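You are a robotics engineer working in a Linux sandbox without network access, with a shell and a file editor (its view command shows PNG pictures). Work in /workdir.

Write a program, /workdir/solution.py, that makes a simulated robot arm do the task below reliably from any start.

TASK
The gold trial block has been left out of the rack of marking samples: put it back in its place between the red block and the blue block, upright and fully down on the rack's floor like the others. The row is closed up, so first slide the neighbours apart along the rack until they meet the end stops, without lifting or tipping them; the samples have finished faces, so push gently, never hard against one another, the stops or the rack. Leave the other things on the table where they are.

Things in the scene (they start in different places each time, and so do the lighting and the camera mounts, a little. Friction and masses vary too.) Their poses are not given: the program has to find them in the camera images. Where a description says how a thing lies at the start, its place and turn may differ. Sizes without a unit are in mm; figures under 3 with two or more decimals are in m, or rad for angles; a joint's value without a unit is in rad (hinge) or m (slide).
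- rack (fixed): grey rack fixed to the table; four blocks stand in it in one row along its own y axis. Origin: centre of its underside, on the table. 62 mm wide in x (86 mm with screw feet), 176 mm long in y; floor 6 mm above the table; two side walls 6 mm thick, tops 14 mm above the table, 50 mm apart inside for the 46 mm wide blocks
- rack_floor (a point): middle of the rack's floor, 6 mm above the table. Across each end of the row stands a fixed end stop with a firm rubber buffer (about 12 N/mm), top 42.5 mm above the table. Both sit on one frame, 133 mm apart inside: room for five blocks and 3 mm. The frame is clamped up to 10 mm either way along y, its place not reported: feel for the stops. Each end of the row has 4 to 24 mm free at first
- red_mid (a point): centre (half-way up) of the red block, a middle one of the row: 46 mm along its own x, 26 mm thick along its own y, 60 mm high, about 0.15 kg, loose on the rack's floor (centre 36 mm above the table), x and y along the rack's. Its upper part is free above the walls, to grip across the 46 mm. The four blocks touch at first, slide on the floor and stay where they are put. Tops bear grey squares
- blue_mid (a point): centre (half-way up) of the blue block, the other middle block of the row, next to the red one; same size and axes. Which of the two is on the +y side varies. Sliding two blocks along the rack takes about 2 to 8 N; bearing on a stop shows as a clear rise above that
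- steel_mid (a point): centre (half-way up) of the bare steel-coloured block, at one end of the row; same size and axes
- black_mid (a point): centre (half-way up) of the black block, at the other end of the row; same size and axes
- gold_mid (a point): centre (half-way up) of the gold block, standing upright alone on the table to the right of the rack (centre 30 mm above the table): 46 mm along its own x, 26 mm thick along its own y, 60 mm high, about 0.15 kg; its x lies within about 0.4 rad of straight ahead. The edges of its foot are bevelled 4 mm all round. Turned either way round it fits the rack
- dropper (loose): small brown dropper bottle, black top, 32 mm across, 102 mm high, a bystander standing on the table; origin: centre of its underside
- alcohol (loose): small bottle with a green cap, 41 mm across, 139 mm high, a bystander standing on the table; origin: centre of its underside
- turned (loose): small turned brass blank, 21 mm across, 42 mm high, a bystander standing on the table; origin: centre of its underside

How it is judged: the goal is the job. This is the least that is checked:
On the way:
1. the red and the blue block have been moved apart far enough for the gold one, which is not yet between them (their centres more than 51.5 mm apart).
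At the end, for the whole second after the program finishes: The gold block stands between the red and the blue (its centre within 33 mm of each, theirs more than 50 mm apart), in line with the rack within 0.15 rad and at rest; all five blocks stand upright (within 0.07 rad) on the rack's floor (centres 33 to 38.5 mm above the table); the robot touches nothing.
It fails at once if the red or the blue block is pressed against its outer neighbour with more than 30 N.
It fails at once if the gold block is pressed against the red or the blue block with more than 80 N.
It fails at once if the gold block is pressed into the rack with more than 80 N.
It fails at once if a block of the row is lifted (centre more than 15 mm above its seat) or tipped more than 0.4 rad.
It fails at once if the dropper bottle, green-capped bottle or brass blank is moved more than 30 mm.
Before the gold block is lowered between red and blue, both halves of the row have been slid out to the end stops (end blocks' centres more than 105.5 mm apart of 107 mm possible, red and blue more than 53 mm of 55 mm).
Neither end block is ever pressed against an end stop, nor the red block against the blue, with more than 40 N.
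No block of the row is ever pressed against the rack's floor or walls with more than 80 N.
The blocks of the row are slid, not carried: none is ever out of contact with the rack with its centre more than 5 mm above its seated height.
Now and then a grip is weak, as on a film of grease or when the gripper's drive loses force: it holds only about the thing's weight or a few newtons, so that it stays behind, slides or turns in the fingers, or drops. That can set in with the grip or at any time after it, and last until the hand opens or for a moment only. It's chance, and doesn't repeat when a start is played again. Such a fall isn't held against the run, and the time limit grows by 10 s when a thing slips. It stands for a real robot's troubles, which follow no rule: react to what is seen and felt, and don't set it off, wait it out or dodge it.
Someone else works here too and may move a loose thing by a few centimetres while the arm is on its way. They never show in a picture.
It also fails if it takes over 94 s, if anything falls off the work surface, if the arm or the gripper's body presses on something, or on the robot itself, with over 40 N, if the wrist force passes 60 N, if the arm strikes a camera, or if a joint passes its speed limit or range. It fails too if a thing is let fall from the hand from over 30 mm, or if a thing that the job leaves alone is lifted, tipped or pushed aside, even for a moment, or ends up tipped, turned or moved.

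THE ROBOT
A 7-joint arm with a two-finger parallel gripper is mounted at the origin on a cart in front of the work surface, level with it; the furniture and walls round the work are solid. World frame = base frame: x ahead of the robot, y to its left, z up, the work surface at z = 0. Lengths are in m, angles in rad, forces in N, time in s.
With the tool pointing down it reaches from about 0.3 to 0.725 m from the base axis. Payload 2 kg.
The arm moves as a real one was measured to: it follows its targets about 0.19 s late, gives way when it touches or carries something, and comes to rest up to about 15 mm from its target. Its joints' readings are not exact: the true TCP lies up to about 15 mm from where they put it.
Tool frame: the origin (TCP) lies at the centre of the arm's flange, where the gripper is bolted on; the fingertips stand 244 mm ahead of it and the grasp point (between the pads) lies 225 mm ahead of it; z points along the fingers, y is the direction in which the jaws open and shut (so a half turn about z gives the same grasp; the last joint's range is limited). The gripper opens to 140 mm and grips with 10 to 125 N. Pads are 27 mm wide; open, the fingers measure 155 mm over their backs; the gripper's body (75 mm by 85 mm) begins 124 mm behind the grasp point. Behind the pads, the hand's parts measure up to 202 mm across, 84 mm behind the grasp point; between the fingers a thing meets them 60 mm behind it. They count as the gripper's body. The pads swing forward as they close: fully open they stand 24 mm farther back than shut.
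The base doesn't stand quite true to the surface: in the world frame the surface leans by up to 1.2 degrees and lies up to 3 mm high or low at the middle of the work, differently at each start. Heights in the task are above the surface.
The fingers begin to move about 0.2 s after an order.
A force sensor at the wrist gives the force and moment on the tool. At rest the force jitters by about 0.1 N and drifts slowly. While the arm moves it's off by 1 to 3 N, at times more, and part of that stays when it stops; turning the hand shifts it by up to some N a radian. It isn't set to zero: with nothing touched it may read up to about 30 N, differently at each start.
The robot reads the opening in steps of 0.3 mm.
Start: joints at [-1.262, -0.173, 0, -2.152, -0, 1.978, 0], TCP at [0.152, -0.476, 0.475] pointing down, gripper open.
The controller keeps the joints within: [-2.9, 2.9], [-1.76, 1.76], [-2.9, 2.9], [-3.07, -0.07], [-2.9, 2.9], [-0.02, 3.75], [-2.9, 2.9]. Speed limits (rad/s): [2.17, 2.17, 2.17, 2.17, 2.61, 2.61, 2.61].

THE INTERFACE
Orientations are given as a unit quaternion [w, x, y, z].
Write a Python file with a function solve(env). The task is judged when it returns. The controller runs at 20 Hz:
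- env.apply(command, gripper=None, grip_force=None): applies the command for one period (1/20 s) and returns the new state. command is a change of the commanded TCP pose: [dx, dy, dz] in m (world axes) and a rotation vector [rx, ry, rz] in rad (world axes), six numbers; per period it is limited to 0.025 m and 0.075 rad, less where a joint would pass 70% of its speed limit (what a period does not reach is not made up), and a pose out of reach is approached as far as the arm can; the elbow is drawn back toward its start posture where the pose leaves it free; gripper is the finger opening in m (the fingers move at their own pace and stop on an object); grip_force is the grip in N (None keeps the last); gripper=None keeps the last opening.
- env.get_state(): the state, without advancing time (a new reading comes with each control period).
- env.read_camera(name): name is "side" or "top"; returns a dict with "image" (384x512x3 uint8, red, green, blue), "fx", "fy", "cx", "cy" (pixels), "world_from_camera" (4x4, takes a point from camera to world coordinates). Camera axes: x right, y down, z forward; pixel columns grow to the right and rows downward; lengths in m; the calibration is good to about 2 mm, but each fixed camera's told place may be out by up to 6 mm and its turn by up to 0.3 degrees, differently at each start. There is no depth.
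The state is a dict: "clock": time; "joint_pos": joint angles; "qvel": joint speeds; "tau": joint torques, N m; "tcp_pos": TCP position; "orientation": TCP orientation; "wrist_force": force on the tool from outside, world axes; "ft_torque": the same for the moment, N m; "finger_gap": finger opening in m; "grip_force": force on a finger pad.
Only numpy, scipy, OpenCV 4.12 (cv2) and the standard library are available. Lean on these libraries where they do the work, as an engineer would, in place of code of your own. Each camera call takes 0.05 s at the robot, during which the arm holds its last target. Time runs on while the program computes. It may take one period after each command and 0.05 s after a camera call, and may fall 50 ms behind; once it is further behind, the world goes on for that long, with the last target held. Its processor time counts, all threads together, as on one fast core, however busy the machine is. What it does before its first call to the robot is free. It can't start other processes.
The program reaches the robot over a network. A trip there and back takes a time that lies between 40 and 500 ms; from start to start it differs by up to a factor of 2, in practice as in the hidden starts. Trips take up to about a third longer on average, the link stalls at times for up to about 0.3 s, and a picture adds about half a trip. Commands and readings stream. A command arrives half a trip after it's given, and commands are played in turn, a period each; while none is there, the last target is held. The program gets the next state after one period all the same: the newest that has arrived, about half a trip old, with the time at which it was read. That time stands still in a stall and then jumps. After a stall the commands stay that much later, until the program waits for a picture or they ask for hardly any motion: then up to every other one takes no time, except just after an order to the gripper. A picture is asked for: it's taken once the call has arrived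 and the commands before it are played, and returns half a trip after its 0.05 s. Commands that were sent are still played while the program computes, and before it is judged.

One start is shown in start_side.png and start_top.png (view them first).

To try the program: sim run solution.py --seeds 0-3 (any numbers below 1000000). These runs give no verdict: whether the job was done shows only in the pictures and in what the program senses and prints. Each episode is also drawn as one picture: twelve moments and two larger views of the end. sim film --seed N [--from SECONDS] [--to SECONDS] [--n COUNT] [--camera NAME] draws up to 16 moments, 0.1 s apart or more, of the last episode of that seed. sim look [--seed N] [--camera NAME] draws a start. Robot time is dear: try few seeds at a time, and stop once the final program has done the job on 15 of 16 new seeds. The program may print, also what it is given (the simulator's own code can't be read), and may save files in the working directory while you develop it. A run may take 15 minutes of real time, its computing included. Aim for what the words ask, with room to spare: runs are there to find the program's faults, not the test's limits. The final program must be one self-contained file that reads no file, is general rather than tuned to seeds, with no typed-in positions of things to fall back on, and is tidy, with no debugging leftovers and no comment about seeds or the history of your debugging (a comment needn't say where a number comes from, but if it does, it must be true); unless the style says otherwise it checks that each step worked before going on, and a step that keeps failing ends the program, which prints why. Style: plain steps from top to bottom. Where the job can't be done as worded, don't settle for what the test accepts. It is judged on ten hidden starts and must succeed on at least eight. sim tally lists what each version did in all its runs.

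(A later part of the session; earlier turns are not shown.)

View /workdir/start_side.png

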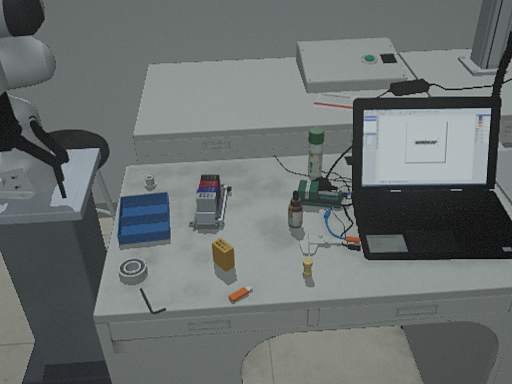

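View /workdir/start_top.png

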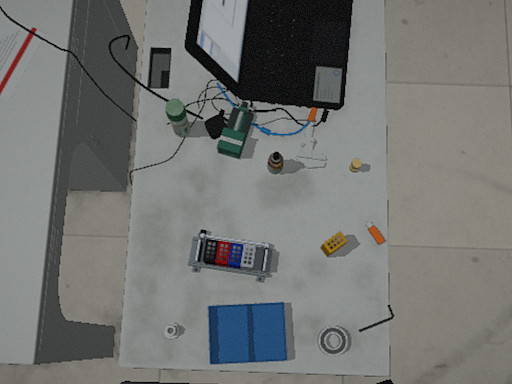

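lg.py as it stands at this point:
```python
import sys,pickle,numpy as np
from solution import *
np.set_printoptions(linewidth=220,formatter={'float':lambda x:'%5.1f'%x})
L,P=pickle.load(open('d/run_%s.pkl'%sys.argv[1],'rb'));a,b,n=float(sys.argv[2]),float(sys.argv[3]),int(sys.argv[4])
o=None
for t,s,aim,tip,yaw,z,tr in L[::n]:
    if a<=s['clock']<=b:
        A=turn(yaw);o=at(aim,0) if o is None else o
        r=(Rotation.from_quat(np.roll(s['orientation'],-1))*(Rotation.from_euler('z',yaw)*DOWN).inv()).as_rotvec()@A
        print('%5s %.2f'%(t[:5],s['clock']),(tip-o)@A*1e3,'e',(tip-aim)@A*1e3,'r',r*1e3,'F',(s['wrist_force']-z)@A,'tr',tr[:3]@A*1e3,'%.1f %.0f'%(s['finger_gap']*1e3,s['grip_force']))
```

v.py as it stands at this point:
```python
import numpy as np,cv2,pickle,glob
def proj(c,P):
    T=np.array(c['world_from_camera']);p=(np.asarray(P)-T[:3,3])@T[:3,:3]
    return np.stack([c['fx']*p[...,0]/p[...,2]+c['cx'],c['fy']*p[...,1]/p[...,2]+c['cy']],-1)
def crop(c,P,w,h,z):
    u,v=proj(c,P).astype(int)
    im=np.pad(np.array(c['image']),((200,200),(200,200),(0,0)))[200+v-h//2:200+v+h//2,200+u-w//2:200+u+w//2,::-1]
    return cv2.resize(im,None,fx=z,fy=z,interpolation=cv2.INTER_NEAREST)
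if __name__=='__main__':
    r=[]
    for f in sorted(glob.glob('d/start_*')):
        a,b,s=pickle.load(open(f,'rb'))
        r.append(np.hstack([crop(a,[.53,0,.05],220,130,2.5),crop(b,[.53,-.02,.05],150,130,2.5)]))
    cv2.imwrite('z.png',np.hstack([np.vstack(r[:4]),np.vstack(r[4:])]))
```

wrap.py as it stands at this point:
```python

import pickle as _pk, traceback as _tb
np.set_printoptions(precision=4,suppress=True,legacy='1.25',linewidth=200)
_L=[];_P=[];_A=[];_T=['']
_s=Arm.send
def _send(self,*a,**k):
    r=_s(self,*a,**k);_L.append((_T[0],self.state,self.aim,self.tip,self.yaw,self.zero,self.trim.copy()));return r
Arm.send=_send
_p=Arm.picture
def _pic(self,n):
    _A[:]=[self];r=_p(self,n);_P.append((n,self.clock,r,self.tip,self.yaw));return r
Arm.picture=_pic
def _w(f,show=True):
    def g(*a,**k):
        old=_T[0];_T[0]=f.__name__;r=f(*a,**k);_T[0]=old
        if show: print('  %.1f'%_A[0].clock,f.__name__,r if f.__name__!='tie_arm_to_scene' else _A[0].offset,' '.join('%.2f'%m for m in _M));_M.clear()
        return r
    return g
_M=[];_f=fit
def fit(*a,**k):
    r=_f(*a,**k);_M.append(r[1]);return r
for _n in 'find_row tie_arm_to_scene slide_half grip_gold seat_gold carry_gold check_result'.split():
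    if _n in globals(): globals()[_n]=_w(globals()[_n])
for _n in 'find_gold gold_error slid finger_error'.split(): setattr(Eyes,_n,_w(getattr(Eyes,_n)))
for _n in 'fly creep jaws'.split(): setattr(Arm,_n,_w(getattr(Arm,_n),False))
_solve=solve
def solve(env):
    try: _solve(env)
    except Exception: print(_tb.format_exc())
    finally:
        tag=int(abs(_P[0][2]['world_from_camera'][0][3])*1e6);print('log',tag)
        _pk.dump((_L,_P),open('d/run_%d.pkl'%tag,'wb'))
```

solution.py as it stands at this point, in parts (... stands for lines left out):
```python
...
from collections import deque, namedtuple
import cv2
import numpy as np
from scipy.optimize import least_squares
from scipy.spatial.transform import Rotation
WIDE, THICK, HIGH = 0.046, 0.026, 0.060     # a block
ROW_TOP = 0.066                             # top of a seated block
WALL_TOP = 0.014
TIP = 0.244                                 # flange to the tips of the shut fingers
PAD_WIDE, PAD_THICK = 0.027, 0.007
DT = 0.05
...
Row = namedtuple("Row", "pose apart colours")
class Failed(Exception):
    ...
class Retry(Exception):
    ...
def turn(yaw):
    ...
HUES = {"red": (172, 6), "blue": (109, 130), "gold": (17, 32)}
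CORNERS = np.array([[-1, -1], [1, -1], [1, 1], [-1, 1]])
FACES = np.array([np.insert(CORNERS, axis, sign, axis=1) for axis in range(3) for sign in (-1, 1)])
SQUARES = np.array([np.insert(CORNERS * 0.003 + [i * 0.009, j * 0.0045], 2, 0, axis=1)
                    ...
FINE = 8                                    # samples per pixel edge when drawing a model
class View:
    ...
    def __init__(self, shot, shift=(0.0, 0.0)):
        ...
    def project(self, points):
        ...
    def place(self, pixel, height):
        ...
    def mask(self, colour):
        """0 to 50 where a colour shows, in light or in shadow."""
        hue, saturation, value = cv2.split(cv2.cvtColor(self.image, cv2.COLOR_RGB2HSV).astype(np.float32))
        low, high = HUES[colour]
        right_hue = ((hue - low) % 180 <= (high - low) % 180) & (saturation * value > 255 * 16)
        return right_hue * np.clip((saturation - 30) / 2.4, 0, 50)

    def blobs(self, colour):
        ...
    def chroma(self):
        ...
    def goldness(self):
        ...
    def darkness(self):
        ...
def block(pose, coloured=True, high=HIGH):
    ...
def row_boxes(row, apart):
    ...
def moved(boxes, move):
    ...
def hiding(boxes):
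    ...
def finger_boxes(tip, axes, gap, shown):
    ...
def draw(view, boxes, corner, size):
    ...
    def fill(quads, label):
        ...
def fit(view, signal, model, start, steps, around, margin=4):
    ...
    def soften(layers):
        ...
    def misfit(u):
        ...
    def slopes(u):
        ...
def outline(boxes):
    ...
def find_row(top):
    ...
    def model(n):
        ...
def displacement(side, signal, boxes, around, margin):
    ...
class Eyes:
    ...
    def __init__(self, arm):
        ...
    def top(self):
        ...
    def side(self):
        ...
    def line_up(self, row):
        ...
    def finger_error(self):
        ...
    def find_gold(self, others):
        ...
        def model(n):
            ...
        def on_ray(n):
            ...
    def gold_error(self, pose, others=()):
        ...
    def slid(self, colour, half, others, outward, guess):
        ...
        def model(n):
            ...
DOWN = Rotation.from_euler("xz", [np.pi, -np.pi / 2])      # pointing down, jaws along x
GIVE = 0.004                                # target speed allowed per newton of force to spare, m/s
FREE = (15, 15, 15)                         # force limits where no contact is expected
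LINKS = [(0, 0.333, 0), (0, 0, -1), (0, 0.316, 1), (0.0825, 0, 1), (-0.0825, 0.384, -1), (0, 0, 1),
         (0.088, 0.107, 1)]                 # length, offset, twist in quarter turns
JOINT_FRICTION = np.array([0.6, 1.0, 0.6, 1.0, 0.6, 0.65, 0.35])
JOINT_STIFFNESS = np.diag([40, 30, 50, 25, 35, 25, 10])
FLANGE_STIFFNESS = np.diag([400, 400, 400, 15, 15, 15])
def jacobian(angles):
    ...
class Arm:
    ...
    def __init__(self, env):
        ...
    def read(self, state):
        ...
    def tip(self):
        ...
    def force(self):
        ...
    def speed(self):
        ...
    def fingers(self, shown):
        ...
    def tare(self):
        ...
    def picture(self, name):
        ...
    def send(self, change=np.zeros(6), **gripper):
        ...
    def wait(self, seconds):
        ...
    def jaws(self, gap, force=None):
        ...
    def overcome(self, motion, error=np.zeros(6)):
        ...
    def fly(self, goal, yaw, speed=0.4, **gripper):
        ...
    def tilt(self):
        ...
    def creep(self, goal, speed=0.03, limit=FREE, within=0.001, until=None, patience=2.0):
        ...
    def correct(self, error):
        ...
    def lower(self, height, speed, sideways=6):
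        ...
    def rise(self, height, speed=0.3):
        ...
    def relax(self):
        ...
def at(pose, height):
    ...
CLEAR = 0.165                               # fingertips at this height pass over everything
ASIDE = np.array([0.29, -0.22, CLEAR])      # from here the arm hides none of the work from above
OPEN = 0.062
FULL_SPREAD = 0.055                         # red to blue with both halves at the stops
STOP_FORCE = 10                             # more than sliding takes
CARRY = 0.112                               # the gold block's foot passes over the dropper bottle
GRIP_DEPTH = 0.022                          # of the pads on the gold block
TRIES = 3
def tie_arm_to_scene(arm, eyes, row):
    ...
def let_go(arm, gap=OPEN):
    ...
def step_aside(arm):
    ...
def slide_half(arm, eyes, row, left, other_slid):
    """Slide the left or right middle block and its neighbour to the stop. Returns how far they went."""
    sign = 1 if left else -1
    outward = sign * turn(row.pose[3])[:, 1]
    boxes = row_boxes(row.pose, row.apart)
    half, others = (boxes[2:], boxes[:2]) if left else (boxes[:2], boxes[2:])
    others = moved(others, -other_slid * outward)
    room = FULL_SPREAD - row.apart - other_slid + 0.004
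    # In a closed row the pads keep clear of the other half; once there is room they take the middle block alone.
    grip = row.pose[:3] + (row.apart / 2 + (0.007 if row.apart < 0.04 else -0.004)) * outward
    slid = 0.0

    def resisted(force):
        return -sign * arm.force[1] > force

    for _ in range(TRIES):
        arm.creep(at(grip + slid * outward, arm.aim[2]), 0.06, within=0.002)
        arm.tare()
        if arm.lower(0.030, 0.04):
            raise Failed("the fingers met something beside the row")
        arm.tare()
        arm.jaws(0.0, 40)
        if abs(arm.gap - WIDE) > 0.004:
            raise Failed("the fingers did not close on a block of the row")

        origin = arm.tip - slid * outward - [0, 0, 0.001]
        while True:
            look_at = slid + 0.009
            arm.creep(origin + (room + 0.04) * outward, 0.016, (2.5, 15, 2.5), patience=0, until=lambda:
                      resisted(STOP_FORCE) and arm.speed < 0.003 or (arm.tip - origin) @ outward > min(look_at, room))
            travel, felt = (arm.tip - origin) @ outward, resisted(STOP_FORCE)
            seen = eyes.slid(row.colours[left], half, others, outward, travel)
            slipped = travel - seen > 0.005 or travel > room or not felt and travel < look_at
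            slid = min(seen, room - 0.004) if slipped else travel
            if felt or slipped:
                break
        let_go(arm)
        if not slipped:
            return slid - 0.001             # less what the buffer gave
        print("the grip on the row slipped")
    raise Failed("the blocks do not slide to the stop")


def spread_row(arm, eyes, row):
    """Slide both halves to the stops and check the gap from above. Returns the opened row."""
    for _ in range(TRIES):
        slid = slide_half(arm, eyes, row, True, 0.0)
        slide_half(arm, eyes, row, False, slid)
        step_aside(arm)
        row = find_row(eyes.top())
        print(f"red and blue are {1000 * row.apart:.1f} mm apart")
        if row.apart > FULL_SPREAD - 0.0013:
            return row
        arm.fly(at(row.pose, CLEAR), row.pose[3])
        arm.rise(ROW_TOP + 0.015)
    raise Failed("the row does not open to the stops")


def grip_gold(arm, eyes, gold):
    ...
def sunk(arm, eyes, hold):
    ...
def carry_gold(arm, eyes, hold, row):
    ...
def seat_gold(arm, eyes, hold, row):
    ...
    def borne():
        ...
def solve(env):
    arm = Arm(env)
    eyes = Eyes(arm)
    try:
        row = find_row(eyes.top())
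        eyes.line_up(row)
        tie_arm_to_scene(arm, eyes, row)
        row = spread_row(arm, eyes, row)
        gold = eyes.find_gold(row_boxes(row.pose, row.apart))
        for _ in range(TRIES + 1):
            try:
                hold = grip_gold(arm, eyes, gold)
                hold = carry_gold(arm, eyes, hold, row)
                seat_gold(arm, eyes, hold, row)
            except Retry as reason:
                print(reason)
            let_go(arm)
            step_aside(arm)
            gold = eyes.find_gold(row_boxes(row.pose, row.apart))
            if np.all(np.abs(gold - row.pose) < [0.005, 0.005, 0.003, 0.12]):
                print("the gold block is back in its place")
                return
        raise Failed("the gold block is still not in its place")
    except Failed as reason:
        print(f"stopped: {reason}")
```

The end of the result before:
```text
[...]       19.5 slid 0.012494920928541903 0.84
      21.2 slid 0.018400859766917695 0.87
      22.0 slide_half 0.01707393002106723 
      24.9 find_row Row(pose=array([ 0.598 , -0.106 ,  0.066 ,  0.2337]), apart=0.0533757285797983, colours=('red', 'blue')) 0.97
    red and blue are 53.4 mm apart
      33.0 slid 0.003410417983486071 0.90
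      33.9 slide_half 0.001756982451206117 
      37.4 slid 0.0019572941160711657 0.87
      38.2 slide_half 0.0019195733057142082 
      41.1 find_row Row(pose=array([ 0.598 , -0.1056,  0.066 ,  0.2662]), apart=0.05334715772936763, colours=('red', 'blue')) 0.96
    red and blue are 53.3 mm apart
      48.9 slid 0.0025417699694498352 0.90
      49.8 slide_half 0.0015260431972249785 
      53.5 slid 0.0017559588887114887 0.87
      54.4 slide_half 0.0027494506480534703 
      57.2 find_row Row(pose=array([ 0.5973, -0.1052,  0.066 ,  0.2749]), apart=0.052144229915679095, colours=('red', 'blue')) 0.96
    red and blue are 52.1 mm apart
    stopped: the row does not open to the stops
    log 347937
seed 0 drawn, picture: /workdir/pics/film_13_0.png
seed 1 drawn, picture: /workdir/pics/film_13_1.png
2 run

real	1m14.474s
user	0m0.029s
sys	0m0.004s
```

```bash
cd /workdir; python3 lg.py 347937 9.2 23.5 3; echo; python3 lg.py 347937 52 56 3; python3 - <<'E'
from v import *
r=[]
for t in ('326470','347937'):
    L,P=pickle.load(open('d/run_%s.pkl'%t,'rb'))
    r.append(np.vstack([crop(c,[.632,-.135,.06] if t=='326470' else [.598,-.106,.06],90,44,8) for n,_,c,*_ in P if n=='top']))
cv2.imwrite('z.png',np.hstack(r))
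E
```

View /workdir/z.png

```text
 jaws 9.20 [  3.4  -2.2  79.9] e [  3.4  -2.2  -1.1] r [ -4.4  -4.6   3.4] F [ -0.2  -0.1   0.1] tr [  0.0   0.0   0.0] 61.6 0
creep 9.35 [  3.4  -2.2  79.9] e [  4.8  -3.5  -1.1] r [ -4.4  -4.4   3.4] F [ -0.3  -0.3   0.2] tr [ -0.1   0.1   0.0] 61.9 0
creep 9.50 [  3.3  -2.2  79.8] e [  6.7  -5.1  -1.2] r [ -4.3  -4.2   3.1] F [  0.2  -0.4   0.3] tr [ -0.5   0.4   0.2] 61.9 0
creep 9.65 [  0.9  -0.0  78.6] e [  4.8  -3.4  -2.4] r [ -2.6  -0.6   3.3] F [ -0.1  -0.5   0.3] tr [ -1.1   0.8   0.5] 61.9 0
creep 9.80 [ -1.6   2.3  78.3] e [  2.5  -1.1  -2.7] r [ -1.4   2.3   4.4] F [ -0.7  -0.3   1.1] tr [ -1.2   0.7   1.0] 61.9 0
creep 9.95 [ -2.9   3.2  79.1] e [  1.2  -0.3  -1.9] r [ -1.1   2.5   3.6] F [ -0.6  -0.0  -0.1] tr [ -1.1   0.5   1.2] 61.9 0
creep 10.10 [ -3.6   2.8  79.9] e [  0.5  -0.7   2.9] r [ -1.2   1.8   1.6] F [  0.4  -0.2  -0.3] tr [ -1.1   0.6   1.3] 61.9 0
creep 10.25 [ -4.2   2.8  79.7] e [ -0.1  -0.7   8.7] r [ -0.6   2.3   0.1] F [  0.5  -0.4   0.2] tr [ -1.1   0.8   1.1] 61.9 0
creep 10.40 [ -5.3   3.4  76.6] e [ -1.2  -0.1  11.6] r [ -0.1   2.5  -0.5] F [  0.6  -0.2  -0.0] tr [ -0.8   0.7   0.4] 61.9 0
creep 10.55 [ -5.6   3.9  70.6] e [ -1.5   0.5  11.6] r [  0.1   2.1  -0.2] F [  0.2  -0.5  -0.5] tr [ -0.5   0.6  -0.0] 61.9 0
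creep 10.70 [ -5.6   4.2  63.3] e [ -1.5   0.7  10.3] r [  0.1   2.2   0.1] F [  0.1  -0.3   0.2] tr [ -0.3   0.4  -0.0] 61.9 0
creep 10.85 [ -5.5   4.0  56.5] e [ -1.4   0.5   9.5] r [ -0.1   2.6   0.0] F [  0.1   0.9   0.4] tr [ -0.2   0.4   0.0] 61.9 0
creep 11.00 [ -5.4   3.5  50.5] e [ -1.2   0.0   9.5] r [ -0.5   2.5  -0.4] F [  0.3  -0.7  -0.0] tr [ -0.0   0.4   0.0] 61.9 0
creep 11.15 [ -5.3   3.2  44.7] e [ -1.2  -0.3   9.7] r [ -0.7   2.1  -0.8] F [  0.6  -0.3  -0.7] tr [  0.1   0.5  -0.1] 61.9 0
creep 11.30 [ -5.2   3.2  38.9] e [ -1.1  -0.2   7.5] r [ -0.4   1.7  -0.9] F [  0.0   0.3  -0.2] tr [  0.2   0.6  -0.2] 61.9 0
creep 11.45 [ -5.2   3.5  33.2] e [ -1.1   0.0   2.8] r [  0.4   1.7  -1.0] F [  0.4  -0.6  -0.6] tr [  0.3   0.5  -0.2] 61.9 0
creep 11.60 [ -5.1   3.8  29.6] e [ -1.0   0.4  -0.5] r [  1.7   2.2  -1.4] F [  0.1   0.2  -0.4] tr [  0.4   0.4   0.2] 61.9 0
creep 11.75 [ -5.0   3.9  28.8] e [ -0.9   0.4  -1.2] r [  2.0   2.1   0.7] F [  0.4  -0.1  -0.2] tr [  0.5   0.4   0.5] 61.9 0
 jaws 11.90 [ -4.8   3.9  28.9] e [ -0.7   0.4  -1.1] r [  1.5   1.6   2.2] F [ -0.1   0.1   0.2] tr [  0.6   0.3   0.6] 61.9 0
 jaws 12.04 [ -4.7   3.7  28.9] e [ -0.6   0.2  -1.1] r [  0.1   1.9   2.7] F [  0.3  -0.4   0.1] tr [  0.6   0.3   0.6] 61.9 0
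 jaws 12.20 [ -4.2   3.6  29.2] e [ -0.1   0.1  -0.8] r [ -1.4   1.2   3.3] F [  4.5   0.0   5.8] tr [  0.6   0.3   0.6] 46.1 2
 jaws 12.35 [ -3.3   3.4  29.7] e [  0.8  -0.1  -0.3] r [ -2.6  -0.5   3.8] F [  0.1  -0.1  -2.8] tr [  0.6   0.3   0.6] 44.9 41
creep 12.50 [ -3.4   3.2  29.6] e [  0.7  -1.8  -0.4] r [ -2.8  -0.1   3.7] F [ -0.2   0.4  -1.5] tr [  0.5   0.4   0.6] 44.9 41
creep 12.65 [ -3.5   3.5  29.5] e [  0.6  -4.0  -0.5] r [ -3.1   0.2   4.1] F [ -0.2  -0.4   1.1] tr [  0.4   0.4   0.7] 44.9 42
creep 12.79 [ -3.1   4.5  29.5] e [  1.0  -5.4  -0.4] r [ -3.1   0.3   5.6] F [ -0.7  -0.5   1.3] tr [  0.3   0.8   0.7] 44.9 42
creep 12.95 [ -2.7   6.8  29.4] e [  1.3  -5.5  -0.4] r [ -2.9   0.6   5.9] F [  0.2  -0.4   1.5] tr [  0.1   1.1   0.8] 44.9 42
creep 13.10 [ -2.5   9.7  29.4] e [  1.5  -5.0  -0.3] r [ -2.4   1.0   5.2] F [ -0.0  -0.2   0.8] tr [ -0.1   1.3   0.8] 44.9 42
creep 13.25 [ -2.5  12.4  29.4] e [  1.5  -4.7  -0.3] r [ -2.2   0.7   4.6] F [  0.7  -0.2   1.0] tr [ -0.3   1.3   0.9] 44.9 42
creep 13.56 [ -2.7  16.2  29.5] e [  1.3  -3.3  -0.2] r [ -2.4  -0.1   3.8] F [  0.5  -0.9   1.2] tr [ -0.5   1.2   0.9] 44.9 42
creep 13.71 [ -2.7  16.2  29.5] e [  1.2  -5.6  -0.2] r [ -2.7  -0.9   3.1] F [  0.4  -1.6   0.6] tr [ -0.6   1.6   0.9] 44.9 42
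creep 13.86 [ -2.7  16.4  29.5] e [  1.2  -7.9  -0.1] r [ -3.3  -1.9   2.3] F [  0.6  -2.4   0.2] tr [ -0.8   2.3   0.9] 44.9 42
creep 14.01 [ -2.7  16.7  29.7] e [  1.2 -10.0   0.1] r [ -4.4  -3.2   1.5] F [  0.4  -3.8   0.3] tr [ -0.9   3.3   0.9] 44.9 42
creep 14.16 [ -2.7  17.0  29.8] e [  1.2 -12.0   0.3] r [ -5.7  -4.6  -0.0] F [  0.3  -4.6   0.8] tr [ -1.0   4.6   0.9] 44.9 42
creep 14.30 [ -2.7  17.4  29.9] e [  1.1 -14.1   0.4] r [ -6.8  -5.4  -2.1] F [  0.8  -6.4  -0.3] tr [ -1.2   6.1   0.8] 44.9 42
creep 14.46 [ -2.7  17.6  29.9] e [  1.1 -16.2   0.5] r [ -7.5  -5.1  -4.2] F [  0.6  -7.7  -1.2] tr [ -1.3   7.9   0.7] 44.9 41
creep 14.61 [ -2.8  17.9  30.0] e [  1.0 -18.4   0.6] r [ -8.3  -4.8  -6.0] F [  0.7  -9.6  -1.0] tr [ -1.4   9.7   0.6] 44.9 41
slide 14.92 [ -2.9  18.2  30.1] e [ -0.0   0.0   0.0] r [ -9.9  -4.1  -8.8] F [  1.1 -12.1  -1.9] tr [  0.0   0.0   0.0] 44.9 41
slide 15.07 [ -3.0  18.0  30.1] e [ -0.1  -0.2   0.0] r [-10.4  -4.0  -9.2] F [  1.8 -10.0  -2.3] tr [  0.0   0.0   0.0] 44.9 41
 jaws 15.22 [ -3.1  17.4  30.1] e [ -0.2  -0.9   0.1] r [-10.8  -4.2 -10.1] F [  2.6  -5.4  -3.3] tr [  0.0   0.0   0.0] 44.9 41
 jaws 15.37 [ -3.5  16.4  30.0] e [ -0.6  -1.8  -0.1] r [-11.3  -3.9 -10.2] F [  0.8  -1.1  -0.8] tr [  0.0   0.0   0.0] 44.9 41
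 jaws 15.52 [ -3.5  16.4  29.9] e [ -0.6  -1.8  -0.2] r [-11.3  -3.7  -8.9] F [  0.6   0.3   0.2] tr [  0.0   0.0   0.0] 60.4 0
 jaws 15.67 [ -3.5  16.4  29.9] e [ -0.6  -1.8  -0.2] r [-11.3  -3.7  -8.3] F [ -0.1   0.2  -0.2] tr [  0.0   0.0   0.0] 61.9 0
creep 15.82 [ -3.5  16.4  29.9] e [ -0.5   4.1  -0.2] r [-11.3  -3.7  -8.1] F [ -0.1   0.0  -0.2] tr [  0.0   0.1   0.0] 61.9 0
creep 15.97 [ -3.5  16.4  29.9] e [ -0.2  13.0  -0.1] r [-11.3  -3.8  -6.7] F [ -0.7   0.3   0.3] tr [  0.1   0.3   0.0] 61.9 0
creep 16.12 [ -2.4  13.3  30.2] e [  1.0  18.7   0.1] r [-10.0  -2.3   0.8] F [ -0.5   0.1  -0.3] tr [ -0.0   0.3  -0.0] 61.9 0
creep 16.27 [ -2.3   4.0  30.2] e [  1.4  18.1   0.2] r [-10.0  -1.2   1.8] F [  0.4   1.5  -0.1] tr [ -0.3   0.3  -0.1] 61.9 0
creep 16.42 [ -3.0  -6.7  29.9] e [  0.8  15.9  -0.1] r [ -9.6  -0.4   0.3] F [ -0.2   0.2   0.0] tr [ -0.3   0.3  -0.0] 61.9 0
creep 16.57 [ -3.7 -15.9  29.7] e [  0.3  15.4  -0.4] r [ -8.6   0.0  -0.7] F [ -0.6   0.3  -0.2] tr [ -0.3   0.2   0.1] 61.9 0
creep 16.72 [ -4.0 -24.2  29.8] e [  0.1  11.1  -0.3] r [ -7.5   0.2  -0.7] F [ -0.3   0.6   0.3] tr [ -0.2  -0.1   0.1] 61.9 0
creep 16.87 [ -4.1 -32.3  30.0] e [  0.0   4.0  -0.1] r [ -6.7   0.1  -0.5] F [  0.4   0.1  -0.4] tr [ -0.2  -0.2   0.1] 61.9 0
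creep 17.02 [ -3.9 -37.9  29.9] e [  0.2  -1.3  -0.2] r [ -5.6  -0.2  -0.5] F [  0.0  -0.2   0.4] tr [ -0.3   0.5   0.1] 61.9 0
creep 17.17 [ -3.3 -39.2  29.5] e [  0.8  -2.5  -0.6] r [ -3.7  -0.7   1.0] F [  0.0   0.2   0.3] tr [ -0.4   1.1   0.2] 61.9 0
creep 17.32 [ -3.0 -38.8  29.3] e [  1.1  -2.0  -0.8] r [ -1.8  -1.2   2.8] F [  0.1   0.3   0.3] tr [ -0.6   1.3   0.4] 61.9 0
creep 17.47 [ -3.1 -38.6  29.2] e [  1.1  -1.8  -0.8] r [ -1.1  -1.2   2.9] F [  0.1   0.1   0.1] tr [ -0.7   1.5   0.5] 61.9 0
creep 17.62 [ -3.2 -38.4  29.1] e [  0.9  -1.6  -0.9] r [ -0.5  -1.0   2.5] F [ -0.1   0.3  -0.0] tr [ -0.8   1.7   0.6] 61.9 0
creep 17.77 [ -3.3 -38.2  28.9] e [  0.8  -1.4  -1.1] r [ -0.3  -0.8   2.7] F [ -0.3   0.2   0.1] tr [ -0.9   1.8   0.8] 61.9 0
creep 17.92 [ -3.1 -37.7  28.9] e [  1.0  -0.9  -1.1] r [ -0.0  -0.8   3.3] F [  0.4   0.4   0.2] tr [ -1.0   1.9   0.9] 61.9 0
 jaws 18.07 [ -3.0 -37.4  28.9] e [  1.1  -0.6  -1.1] r [  0.2  -0.9   3.7] F [ -0.1   0.2   0.2] tr [ -1.0   1.9   0.9] 61.9 0
 jaws 18.22 [ -3.0 -37.4  28.9] e [  1.1  -0.6  -1.1] r [  0.2  -0.9   3.7] F [ -0.1   0.0   0.3] tr [ -1.0   1.9   0.9] 59.7 0
 jaws 18.37 [ -3.5 -36.9  29.7] e [  0.6  -0.2  -0.3] r [  0.8   0.0   3.8] F [  1.0  -0.8  -3.0] tr [ -1.0   1.9   0.9] 44.9 41
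creep 18.52 [ -4.4 -36.4  29.1] e [ -0.2   1.2  -0.8] r [  1.6   1.5   3.9] F [ -0.4  -0.1   0.2] tr [ -1.0   1.9   0.9] 44.9 42
creep 18.67 [ -4.4 -36.4  29.1] e [ -0.2   3.6  -0.8] r [  1.5   1.5   3.9] F [ -0.4  -0.3  -0.3] tr [ -1.0   1.8   1.0] 44.9 42
creep 18.82 [ -4.4 -36.7  29.2] e [ -0.2   5.7  -0.7] r [  1.5   1.4   3.5] F [ -0.5   0.3  -0.9] tr [ -1.0   1.4   1.1] 44.9 42
creep 18.97 [ -4.3 -38.6  29.1] e [ -0.1   6.2  -0.6] r [  1.1   0.6   0.9] F [ -0.3   0.2  -0.5] tr [ -1.0   0.9   1.2] 44.9 42
creep 19.12 [ -4.3 -41.5  29.1] e [ -0.1   5.6  -0.5] r [  0.9   0.3  -3.0] F [ -0.5  -0.2  -1.2] tr [ -1.0   0.7   1.3] 44.9 42
creep 19.26 [ -4.3 -44.3  29.1] e [ -0.2   5.3  -0.4] r [  1.0   0.4  -4.2] F [  0.1  -0.5  -0.9] tr [ -0.9   0.6   1.3] 44.9 42
creep 19.58 [ -4.3 -49.6  29.1] e [ -0.1   2.4  -0.4] r [  1.0   0.5  -3.2] F [ -0.1  -0.2  -0.6] tr [ -0.9   0.4   1.4] 44.9 42
creep 19.73 [ -4.2 -50.9  29.1] e [ -0.0   3.5  -0.3] r [  1.0   0.5  -3.0] F [ -0.5   0.2  -0.4] tr [ -0.9   0.6   1.4] 44.9 42
creep 19.88 [ -4.1 -51.9  29.1] e [  0.1   4.9  -0.2] r [  1.0   0.5  -2.5] F [ -0.2   0.1  -0.6] tr [ -0.9   0.4   1.5] 44.9 42
creep 20.03 [ -4.2 -53.1  29.2] e [ -0.0   6.0  -0.1] r [  1.6   1.3  -0.7] F [ -0.2   2.2   0.0] tr [ -1.0   0.1   1.5] 44.9 42
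creep 20.18 [ -4.3 -53.3  29.2] e [ -0.1   8.3   0.0] r [  2.6   3.2   1.7] F [ -0.3   2.5  -0.3] tr [ -0.9  -0.7   1.5] 44.9 42
creep 20.33 [ -4.4 -53.5  29.3] e [ -0.1  10.5   0.2] r [  5.0   4.3   2.4] F [ -0.3   3.6  -0.2] tr [ -0.9  -1.8   1.4] 44.9 42
creep 20.48 [ -4.3 -53.7  29.4] e [ -0.1  12.7   0.4] r [  8.3   4.1   2.2] F [ -1.0   5.2   0.8] tr [ -0.9  -3.2   1.4] 44.9 42
creep 20.63 [ -4.4 -53.9  29.5] e [ -0.1  14.8   0.5] r [  9.9   3.1   3.1] F [ -1.5   6.9   2.2] tr [ -0.9  -4.8   1.3] 44.9 42
creep 20.78 [ -4.4 -54.1  29.5] e [ -0.2  17.0   0.6] r [  9.9   3.0   5.7] F [ -1.9   8.1   2.7] tr [ -0.8  -6.7   1.3] 44.9 42
creep 20.93 [ -4.5 -54.4  29.6] e [ -0.2  19.2   0.5] r [ 10.1   3.3   7.0] F [ -1.8   9.8   2.8] tr [ -0.8  -8.4   1.3] 44.9 42
slide 21.23 [ -4.7 -54.7  29.8] e [  0.0  -0.0   0.0] r [ 17.8   8.8   7.1] F [ -1.0  11.4   2.0] tr [  0.0   0.0   0.0] 44.9 42
slide 21.38 [ -4.6 -54.6  29.8] e [  0.1   0.1   0.1] r [ 20.4  10.4   6.8] F [ -1.6   9.5   2.0] tr [  0.0   0.0   0.0] 44.9 42
 jaws 21.53 [ -4.5 -53.8  29.6] e [  0.2   0.9  -0.1] r [ 21.0  10.6   7.7] F [ -3.3   5.4   3.6] tr [  0.0   0.0   0.0] 44.9 42
 jaws 21.68 [ -4.4 -52.9  29.6] e [  0.3   1.8  -0.2] r [ 21.1  10.8   7.7] F [ -0.9  -0.1   1.7] tr [  0.0   0.0   0.0] 44.9 42
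 jaws 21.83 [ -4.1 -53.0  29.3] e [  0.6   1.7  -0.5] r [ 19.9   9.7   7.8] F [  0.2  -0.4   0.4] tr [  0.0   0.0   0.0] 60.4 0
 jaws 21.98 [ -3.6 -53.3  29.0] e [  1.1   1.4  -0.7] r [ 18.8   7.8   7.7] F [ -0.4  -0.3  -0.1] tr [  0.0   0.0   0.0] 61.9 0
  fly 22.13 [ -3.5 -53.3  29.1] e [  1.2   1.3  -0.7] r [ 18.6   7.5   7.7] F [ -0.1  -0.1  -0.1] tr [  0.0   0.0   0.0] 61.9 0
  fly 22.28 [ -3.4 -53.4  29.3] e [  1.3   1.3  -0.4] r [ 18.5   7.1   7.7] F [ -0.2  -0.4  -0.2] tr [  0.0   0.0   0.0] 61.9 0
  fly 22.43 [ -1.5 -54.6  34.0] e [  3.1   0.1   4.3] r [ 13.9   1.2   7.1] F [  0.3  -0.7  -0.7] tr [  0.0   0.0   0.0] 61.9 0
  fly 22.58 [ -0.4 -55.7  49.4] e [  4.3  -1.0  19.6] r [  7.9  -2.3   5.4] F [  1.8   0.3  -0.1] tr [  0.0   0.0   0.0] 61.9 0
  fly 22.73 [ -0.2 -55.8  76.1] e [  4.4  -1.1  46.4] r [  5.9  -1.6   4.9] F [ -0.2  -2.0  -0.2] tr [  0.0   0.0   0.0] 61.9 0
  fly 22.88 [ -0.3 -56.0 107.8] e [  4.4  -1.3  78.0] r [  4.2  -2.9   4.1] F [  0.3   0.2   0.2] tr [  0.0   0.0   0.0] 61.9 0
  fly 23.03 [ -0.8 -55.8 136.8] e [  3.9  -1.1 107.0] r [  2.8  -5.0   3.6] F [  0.3   0.1   0.1] tr [  0.0   0.0   0.0] 61.9 0
  fly 23.18 [ -1.2 -55.6 156.8] e [  3.5  -0.9  -8.2] r [  1.6  -7.3   3.1] F [  1.0  -0.7   0.8] tr [  0.0   0.0   0.0] 61.9 0
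  fly 23.33 [ -0.8 -55.8 166.1] e [  3.9  -1.1   1.1] r [ -1.2 -12.7   2.9] F [ -0.1  -0.2   1.2] tr [  0.0   0.0   0.0] 61.9 0
  fly 23.48 [ -8.4 -54.9 164.1] e [ -3.8  -0.2  -0.9] r [  2.0  -4.8   0.5] F [  0.7  -0.5  -0.5] tr [  0.0   0.0   0.0] 61.9 0

creep 52.08 [ -0.8   3.2  29.8] e [ -0.8   3.2  -0.1] r [  0.3   2.7   1.9] F [ -0.3  -0.3  -0.0] tr [ -0.8   1.2   0.4] 44.9 41
creep 52.23 [ -0.6   2.8  29.9] e [ -0.6   5.2  -0.1] r [  0.1   2.5   1.5] F [ -0.4   0.0  -0.0] tr [ -0.7   1.0   0.4] 44.9 41
creep 52.38 [ -0.5   1.8  29.8] e [ -0.4   6.6  -0.0] r [  1.1   2.9  -0.7] F [ -0.1   1.6   0.5] tr [ -0.7   0.5   0.4] 45.2 31
creep 52.53 [ -0.4   1.4  29.8] e [ -0.3   8.6   0.1] r [  2.8   4.2  -2.5] F [ -0.1   2.3   0.7] tr [ -0.7  -0.3   0.4] 45.2 31
creep 52.68 [ -0.4   0.9  29.9] e [ -0.2  10.5   0.2] r [  5.4   4.9  -4.1] F [ -0.8   3.5   1.3] tr [ -0.6  -1.4   0.4] 45.2 31
creep 52.83 [ -0.4   0.4  29.9] e [ -0.1  12.4   0.2] r [  7.8   3.8  -5.2] F [ -0.9   5.2   1.9] tr [ -0.6  -2.6   0.3] 45.2 31
creep 52.98 [ -0.4   0.1  29.9] e [ -0.1  14.5   0.3] r [  8.8   3.1  -4.1] F [ -1.2   7.0   2.6] tr [ -0.6  -4.2   0.3] 45.2 31
creep 53.13 [ -0.3  -0.2  29.8] e [  0.1  16.6   0.2] r [  8.7   2.9  -1.1] F [ -1.6   8.8   3.1] tr [ -0.6  -6.0   0.3] 45.2 31
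creep 53.28 [ -0.2  -0.4  29.8] e [  0.1  18.8  -0.2] r [  9.2   3.6   0.2] F [ -1.1  10.1   3.1] tr [ -0.7  -7.4   0.3] 45.2 31
slide 53.59 [ -0.6  -0.8  29.8] e [ -0.0  -0.0   0.0] r [ 19.8  12.9   0.5] F [ -0.2  11.2   1.8] tr [  0.0   0.0   0.0] 45.2 31
slide 53.74 [ -0.5  -0.6  29.8] e [  0.1   0.1   0.0] r [ 22.0  14.0   0.0] F [ -1.3  10.4   2.0] tr [  0.0   0.0   0.0] 45.2 31
 jaws 53.89 [ -0.1   0.6  29.6] e [  0.5   1.4  -0.1] r [ 22.9  14.0   1.7] F [ -1.1   4.3   1.3] tr [  0.0   0.0   0.0] 45.2 28
 jaws 54.04 [  0.1   2.0  29.1] e [  0.7   2.7  -0.6] r [ 23.3  14.2   3.6] F [ -1.6   1.1   1.6] tr [  0.0   0.0   0.0] 45.2 26
 jaws 54.19 [  0.9   2.1  28.6] e [  1.6   2.8  -1.2] r [ 21.2  10.8   4.4] F [ -0.2  -0.3  -0.2] tr [  0.0   0.0   0.0] 60.4 0
 jaws 54.34 [  1.7   1.6  28.3] e [  2.3   2.4  -1.4] r [ 19.5   7.9   4.4] F [ -0.3  -0.0  -0.1] tr [  0.0   0.0   0.0] 61.9 0
  fly 54.49 [  1.8   1.5  28.3] e [  2.4   2.3  -1.4] r [ 19.3   7.5   4.4] F [ -0.5  -0.4  -0.3] tr [  0.0   0.0   0.0] 61.9 0
  fly 54.64 [  2.0   1.5  28.7] e [  2.6   2.2  -1.1] r [ 19.0   7.0   4.4] F [ -0.4  -0.3  -0.9] tr [  0.0   0.0   0.0] 61.9 0
  fly 54.79 [  4.0  -0.0  34.0] e [  4.6   0.7   4.2] r [ 14.0   0.4   5.2] F [ -0.1   0.2  -0.6] tr [  0.0   0.0   0.0] 61.9 0
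  fly 54.94 [  4.5  -1.3  49.4] e [  5.1  -0.5  19.7] r [  8.5  -2.7   4.3] F [ -0.5  -1.6  -1.3] tr [  0.0   0.0   0.0] 61.9 0
  fly 55.09 [  4.1  -1.7  76.1] e [  4.7  -0.9  46.4] r [  6.6  -1.7   4.0] F [ -1.8   0.1   0.4] tr [  0.0   0.0   0.0] 61.9 0
  fly 55.23 [  4.0  -1.8 106.0] e [  4.6  -1.1  76.3] r [  5.0  -2.8   3.5] F [  0.6  -0.5  -1.2] tr [  0.0   0.0   0.0] 61.9 0
  fly 55.39 [  3.4  -1.7 136.7] e [  4.0  -0.9 107.0] r [  3.3  -4.9   2.9] F [ -1.0  -0.1   1.0] tr [  0.0   0.0   0.0] 61.9 0
  fly 55.54 [  3.0  -1.5 157.6] e [  3.6  -0.7  -7.4] r [  1.8  -7.3   2.4] F [ -0.3  -0.4   1.2] tr [  0.0   0.0   0.0] 61.9 0
  fly 55.69 [  3.4  -1.8 166.1] e [  4.0  -1.0   1.1] r [ -1.1 -12.4   2.1] F [  0.2  -0.4   0.8] tr [  0.0   0.0   0.0] 61.9 0
  fly 55.84 [ -4.4  -1.1 164.1] e [ -3.8  -0.3  -0.9] r [  2.1  -4.7  -0.6] F [  0.7  -0.8   0.1] tr [  0.0   0.0   0.0] 61.9 0
  fly 55.99 [-25.0  -2.9 160.6] e [-24.4  -2.1  -4.4] r [  5.9   5.4  -1.8] F [  1.1  -0.3   0.2] tr [  0.0   0.0   0.0] 61.9 0
```

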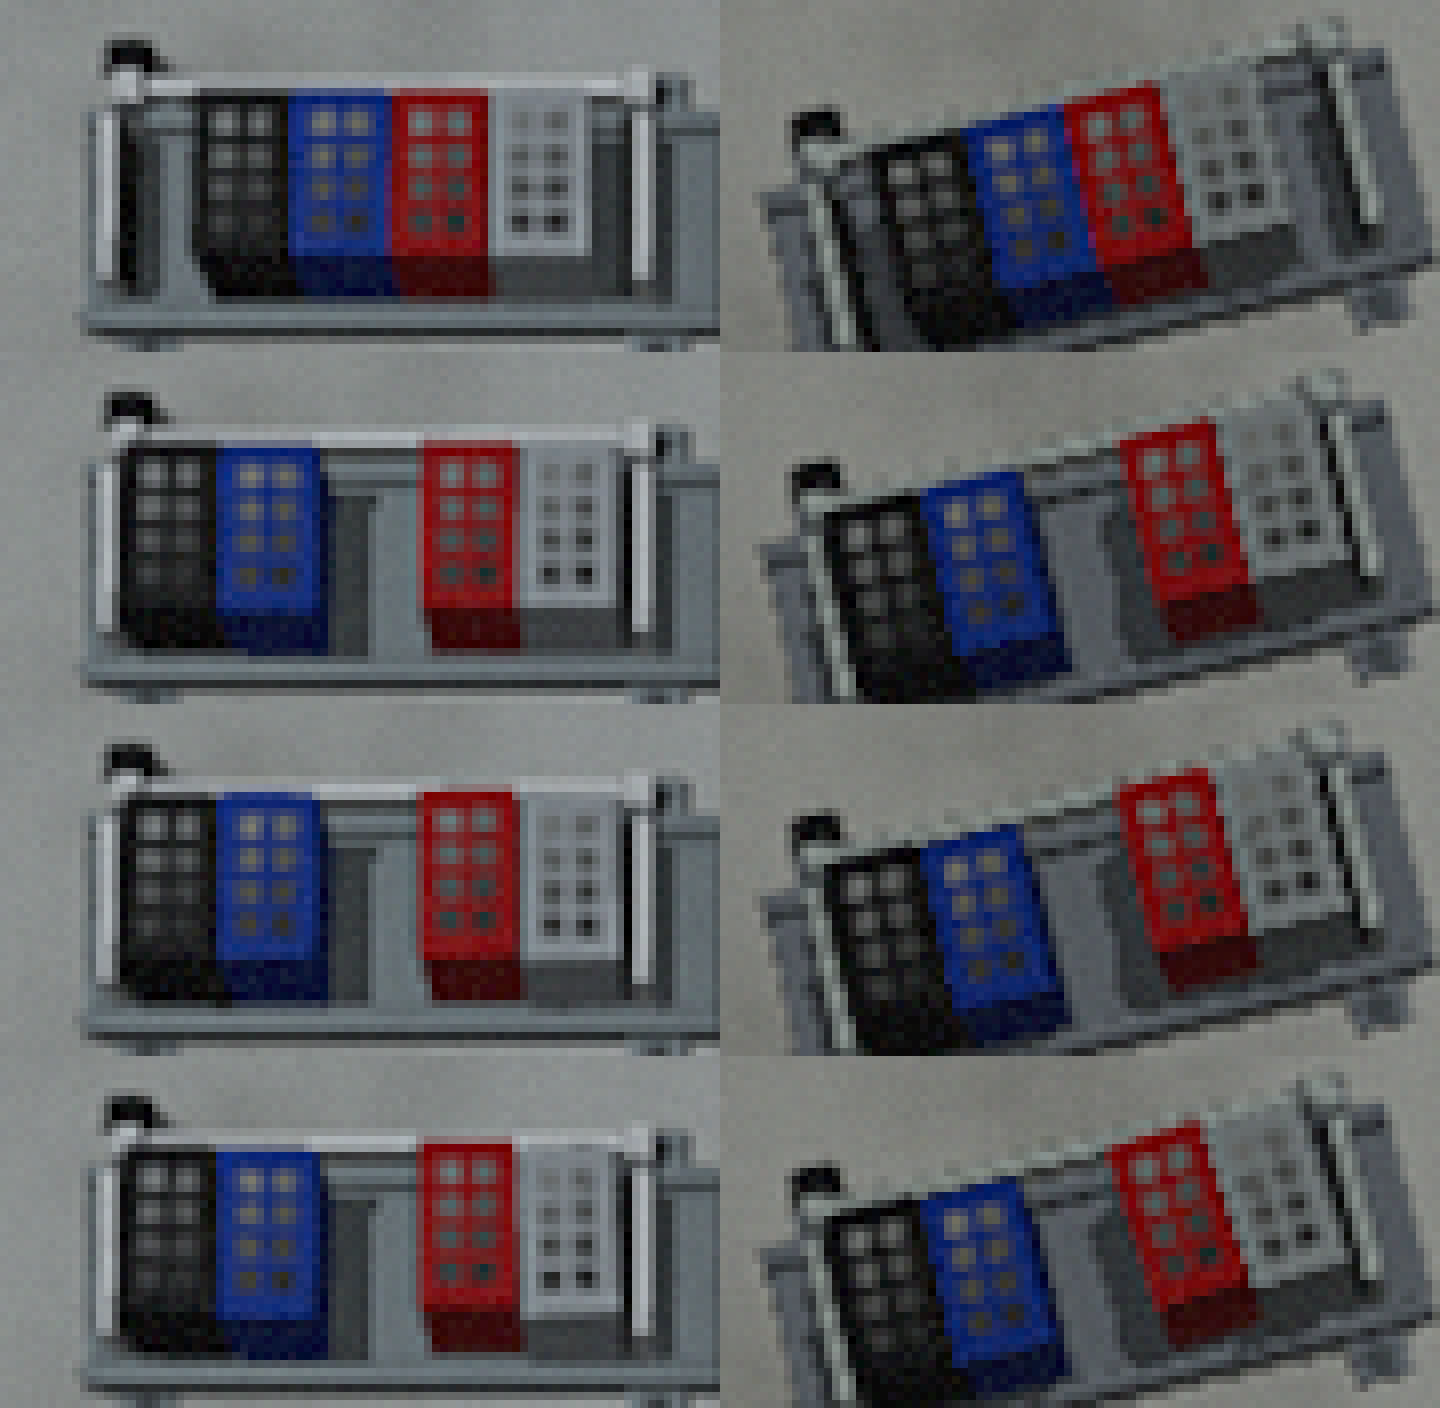

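```bash
cd /workdir; python3 - <<'E'
s=open('solution.py').read()
def rep(a,b):
    global s
    assert a in s,a
    s=s.replace(a,b)
rep('''        right_hue = ((hue - low) % 180 <= (high - low) % 180) & (saturation * value > 255 * 16)
        return right_hue * np.clip((saturation - 30) / 2.4, 0, 50)''','''        strength = np.minimum((saturation - 30) / 120, (saturation * value / 255 - 12) / 28)
        return ((hue - low) % 180 <= (high - low) % 180) * (50 * np.clip(strength, 0, 1))''')
rep("    room = FULL_SPREAD - row.apart - other_slid + 0.004\n","    room = FULL_SPREAD - row.apart + 0.005\n")
a=s.index("        origin = arm.tip - slid");b=s.index('        print("the grip on the row slipped")')
s=s[:a]+'''        origin = arm.tip - slid * outward - [0, 0, 0.002]
        beyond, furthest = origin + (slid + room + 0.04) * outward, slid + room
        felt = slipped = False
        while not (felt or slipped):
            look_at = slid + 0.007
            felt = arm.creep(beyond, 0.016, (2.5, 15, 2.5), patience=0, until=lambda: at_stop() or travel() > look_at)
            stuck, felt = not felt, at_stop()
            seen = eyes.slid(row.colours[left], half, others, outward, travel())
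            slipped = stuck or travel() > min(seen + 0.005, furthest)
            slid = max(seen - 0.001, 0) if slipped else travel()
        # Open under a light, upright push: unloading first would draw the blocks back off the stop.
        arm.creep(arm.aim, 0.05, (2, 3.5, 2), patience=1.5,
                  until=lambda: push() < 5.5 and np.abs(arm.tilt()[:2]).max() < 0.008)
        arm.jaws(OPEN)
        arm.relax()
        if not slipped:
            return slid
'''+s[b:]
rep('''            felt = arm.creep(beyond, 0.016, (2.5, 15, 2.5), patience=0, until=lambda: at_stop() or travel() > look_at)
            stuck, felt = not felt, at_stop()
''','''            stuck = not arm.creep(beyond, 0.016, (2.5, 15, 2.5), patience=0,
                                  until=lambda: at_stop() or travel() > look_at)
            felt = at_stop()
''')
rep('''    def resisted(force):
        return -sign * arm.force[1] > force
''','''    def push():
        return -sign * arm.force[1]

    def at_stop():
        return push() > STOP_FORCE and arm.speed < 0.003

    def travel():
        return (arm.tip - origin) @ outward
''')
rep('''        row = find_row(eyes.top())
        print(f"red''','''        seen, along = find_row(eyes.top()), np.append(turn(row.pose[3])[:, 1], 0)
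        row = seen._replace(pose=row.pose + along * ((seen.pose - row.pose) @ along))
        print(f"red''')
open('solution.py','w').write(s)
E
sed -i 's/ slid finger_error/ slid/' wrap.py
cat solution.py wrap.py > dbg.py; time sim run dbg.py --seeds 0-1
```

```text
seed 0: ran (56.14 s, 0.87 s of it while the program computed)
  peaks (forces smoothed over 0.04 s; joint_speed as a share of its limit): {'wrist_N': 11.6, 'joint_speed': 0.46}
  printed:
      0.1 find_row Row(pose=array([ 0.6325, -0.141 ,  0.066 , -0.0036]), apart=0.02659695181167668, colours=('red', 'blue')) 0.98
      9.1 tie_arm_to_scene [ 0.0005  0.0116 -0.0065] 0.96 1.00 0.99 0.99 0.99 0.99 0.99
      13.1 slid 0.01464358883911698 0.87
      13.9 slid 0.022542097851287336 0.88
      15.1 slid 0.02754416324100948 0.92
      16.9 slide_half 0.02174236472219122 
      21.1 slid 0.00913079125965615 0.89
      22.7 slid 0.009341662180547806 0.91
      24.7 slide_half 0.010720087863767536 
      27.7 find_row Row(pose=array([ 0.6323, -0.1353,  0.066 , -0.02  ]), apart=0.054029261221444275, colours=('red', 'blue')) 0.97
    red and blue are 54.0 mm apart
      28.1 find_gold [ 0.6024 -0.3778  0.0601  0.0078] 0.98 0.98 0.98 0.92
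      32.3 gold_error [0.0007 0.     0.0018] 0.95
      33.9 gold_error [0.0012 0.     0.003 ] 0.91
      39.2 grip_gold [ 0.     -0.0006  0.0218] 
      40.0 gold_error [0.0021 0.     0.0013] 0.92
      44.4 gold_error [-0.0002  0.      0.0014] 0.94
      44.4 carry_gold [ 0.     -0.0006  0.0218] 
       end [-0.0004  0.0006  0.0062] [-1.3412  1.6102  7.4563]
      50.7 gold_error [-0.0006  0.      0.0011] 0.91
      50.7 seat_gold None 
      54.5 find_gold [ 0.6338 -0.1361  0.065   0.0046] 0.97 0.97 0.97 0.92
    the gold block is back in its place
    log 326470
seed 1: ran (55.07 s, 1.02 s of it while the program computed)
  peaks (forces smoothed over 0.04 s; joint_speed as a share of its limit): {'wrist_N': 12.75, 'joint_speed': 0.5}
  printed:
      0.1 find_row Row(pose=array([ 0.5975, -0.1044,  0.066 ,  0.223 ]), apart=0.02626930815509023, colours=('red', 'blue')) 0.97
      9.2 tie_arm_to_scene [-0.0099  0.017  -0.0021] 0.95 0.99 1.00 1.00 0.99 1.00 0.99
      13.2 slid 0.00704091416424577 0.75
      14.8 slid 0.016554111281600597 0.91
      16.6 slide_half 0.014964474211387038 
      21.1 slid 0.011177913230555303 0.87
      22.8 slid 0.01859526592927821 0.86
      23.0 slid 0.018676184169690746 0.85
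      24.8 slide_half 0.018143122809047434 
      27.8 find_row Row(pose=array([ 0.5978, -0.1059,  0.066 ,  0.2076]), apart=0.053735826973876015, colours=('red', 'blue')) 0.97
    red and blue are 53.7 mm apart
      28.2 find_gold [ 0.5703 -0.321   0.0607 -1.231 ] 0.98 0.29 0.92 0.93
      31.3 gold_error [ 0.0004  0.     -0.0004] 0.94
      32.9 gold_error [ 0.0004  0.     -0.0004] 0.95
      39.6 grip_gold [ 0.     -0.0014  0.023 ] 
      40.5 gold_error [0.0047 0.     0.0007] 0.96
      44.9 gold_error [0.0002 0.     0.0022] 0.96
      44.9 carry_gold [ 0.     -0.0014  0.023 ] 
       end [-0.      0.0004  0.0009] [-0.8735  1.0947  6.2505]
      49.7 seat_gold None 
      53.4 find_gold [ 0.5981 -0.107   0.0656  0.2117] 0.60 0.97 0.97 0.88
    the gold block is back in its place
    log 347937
seed 0 drawn, picture: /workdir/pics/film_15_0.png
seed 1 drawn, picture: /workdir/pics/film_15_1.png
2 run

real	1m18.174s
user	0m0.029s
sys	0m0.017s
```

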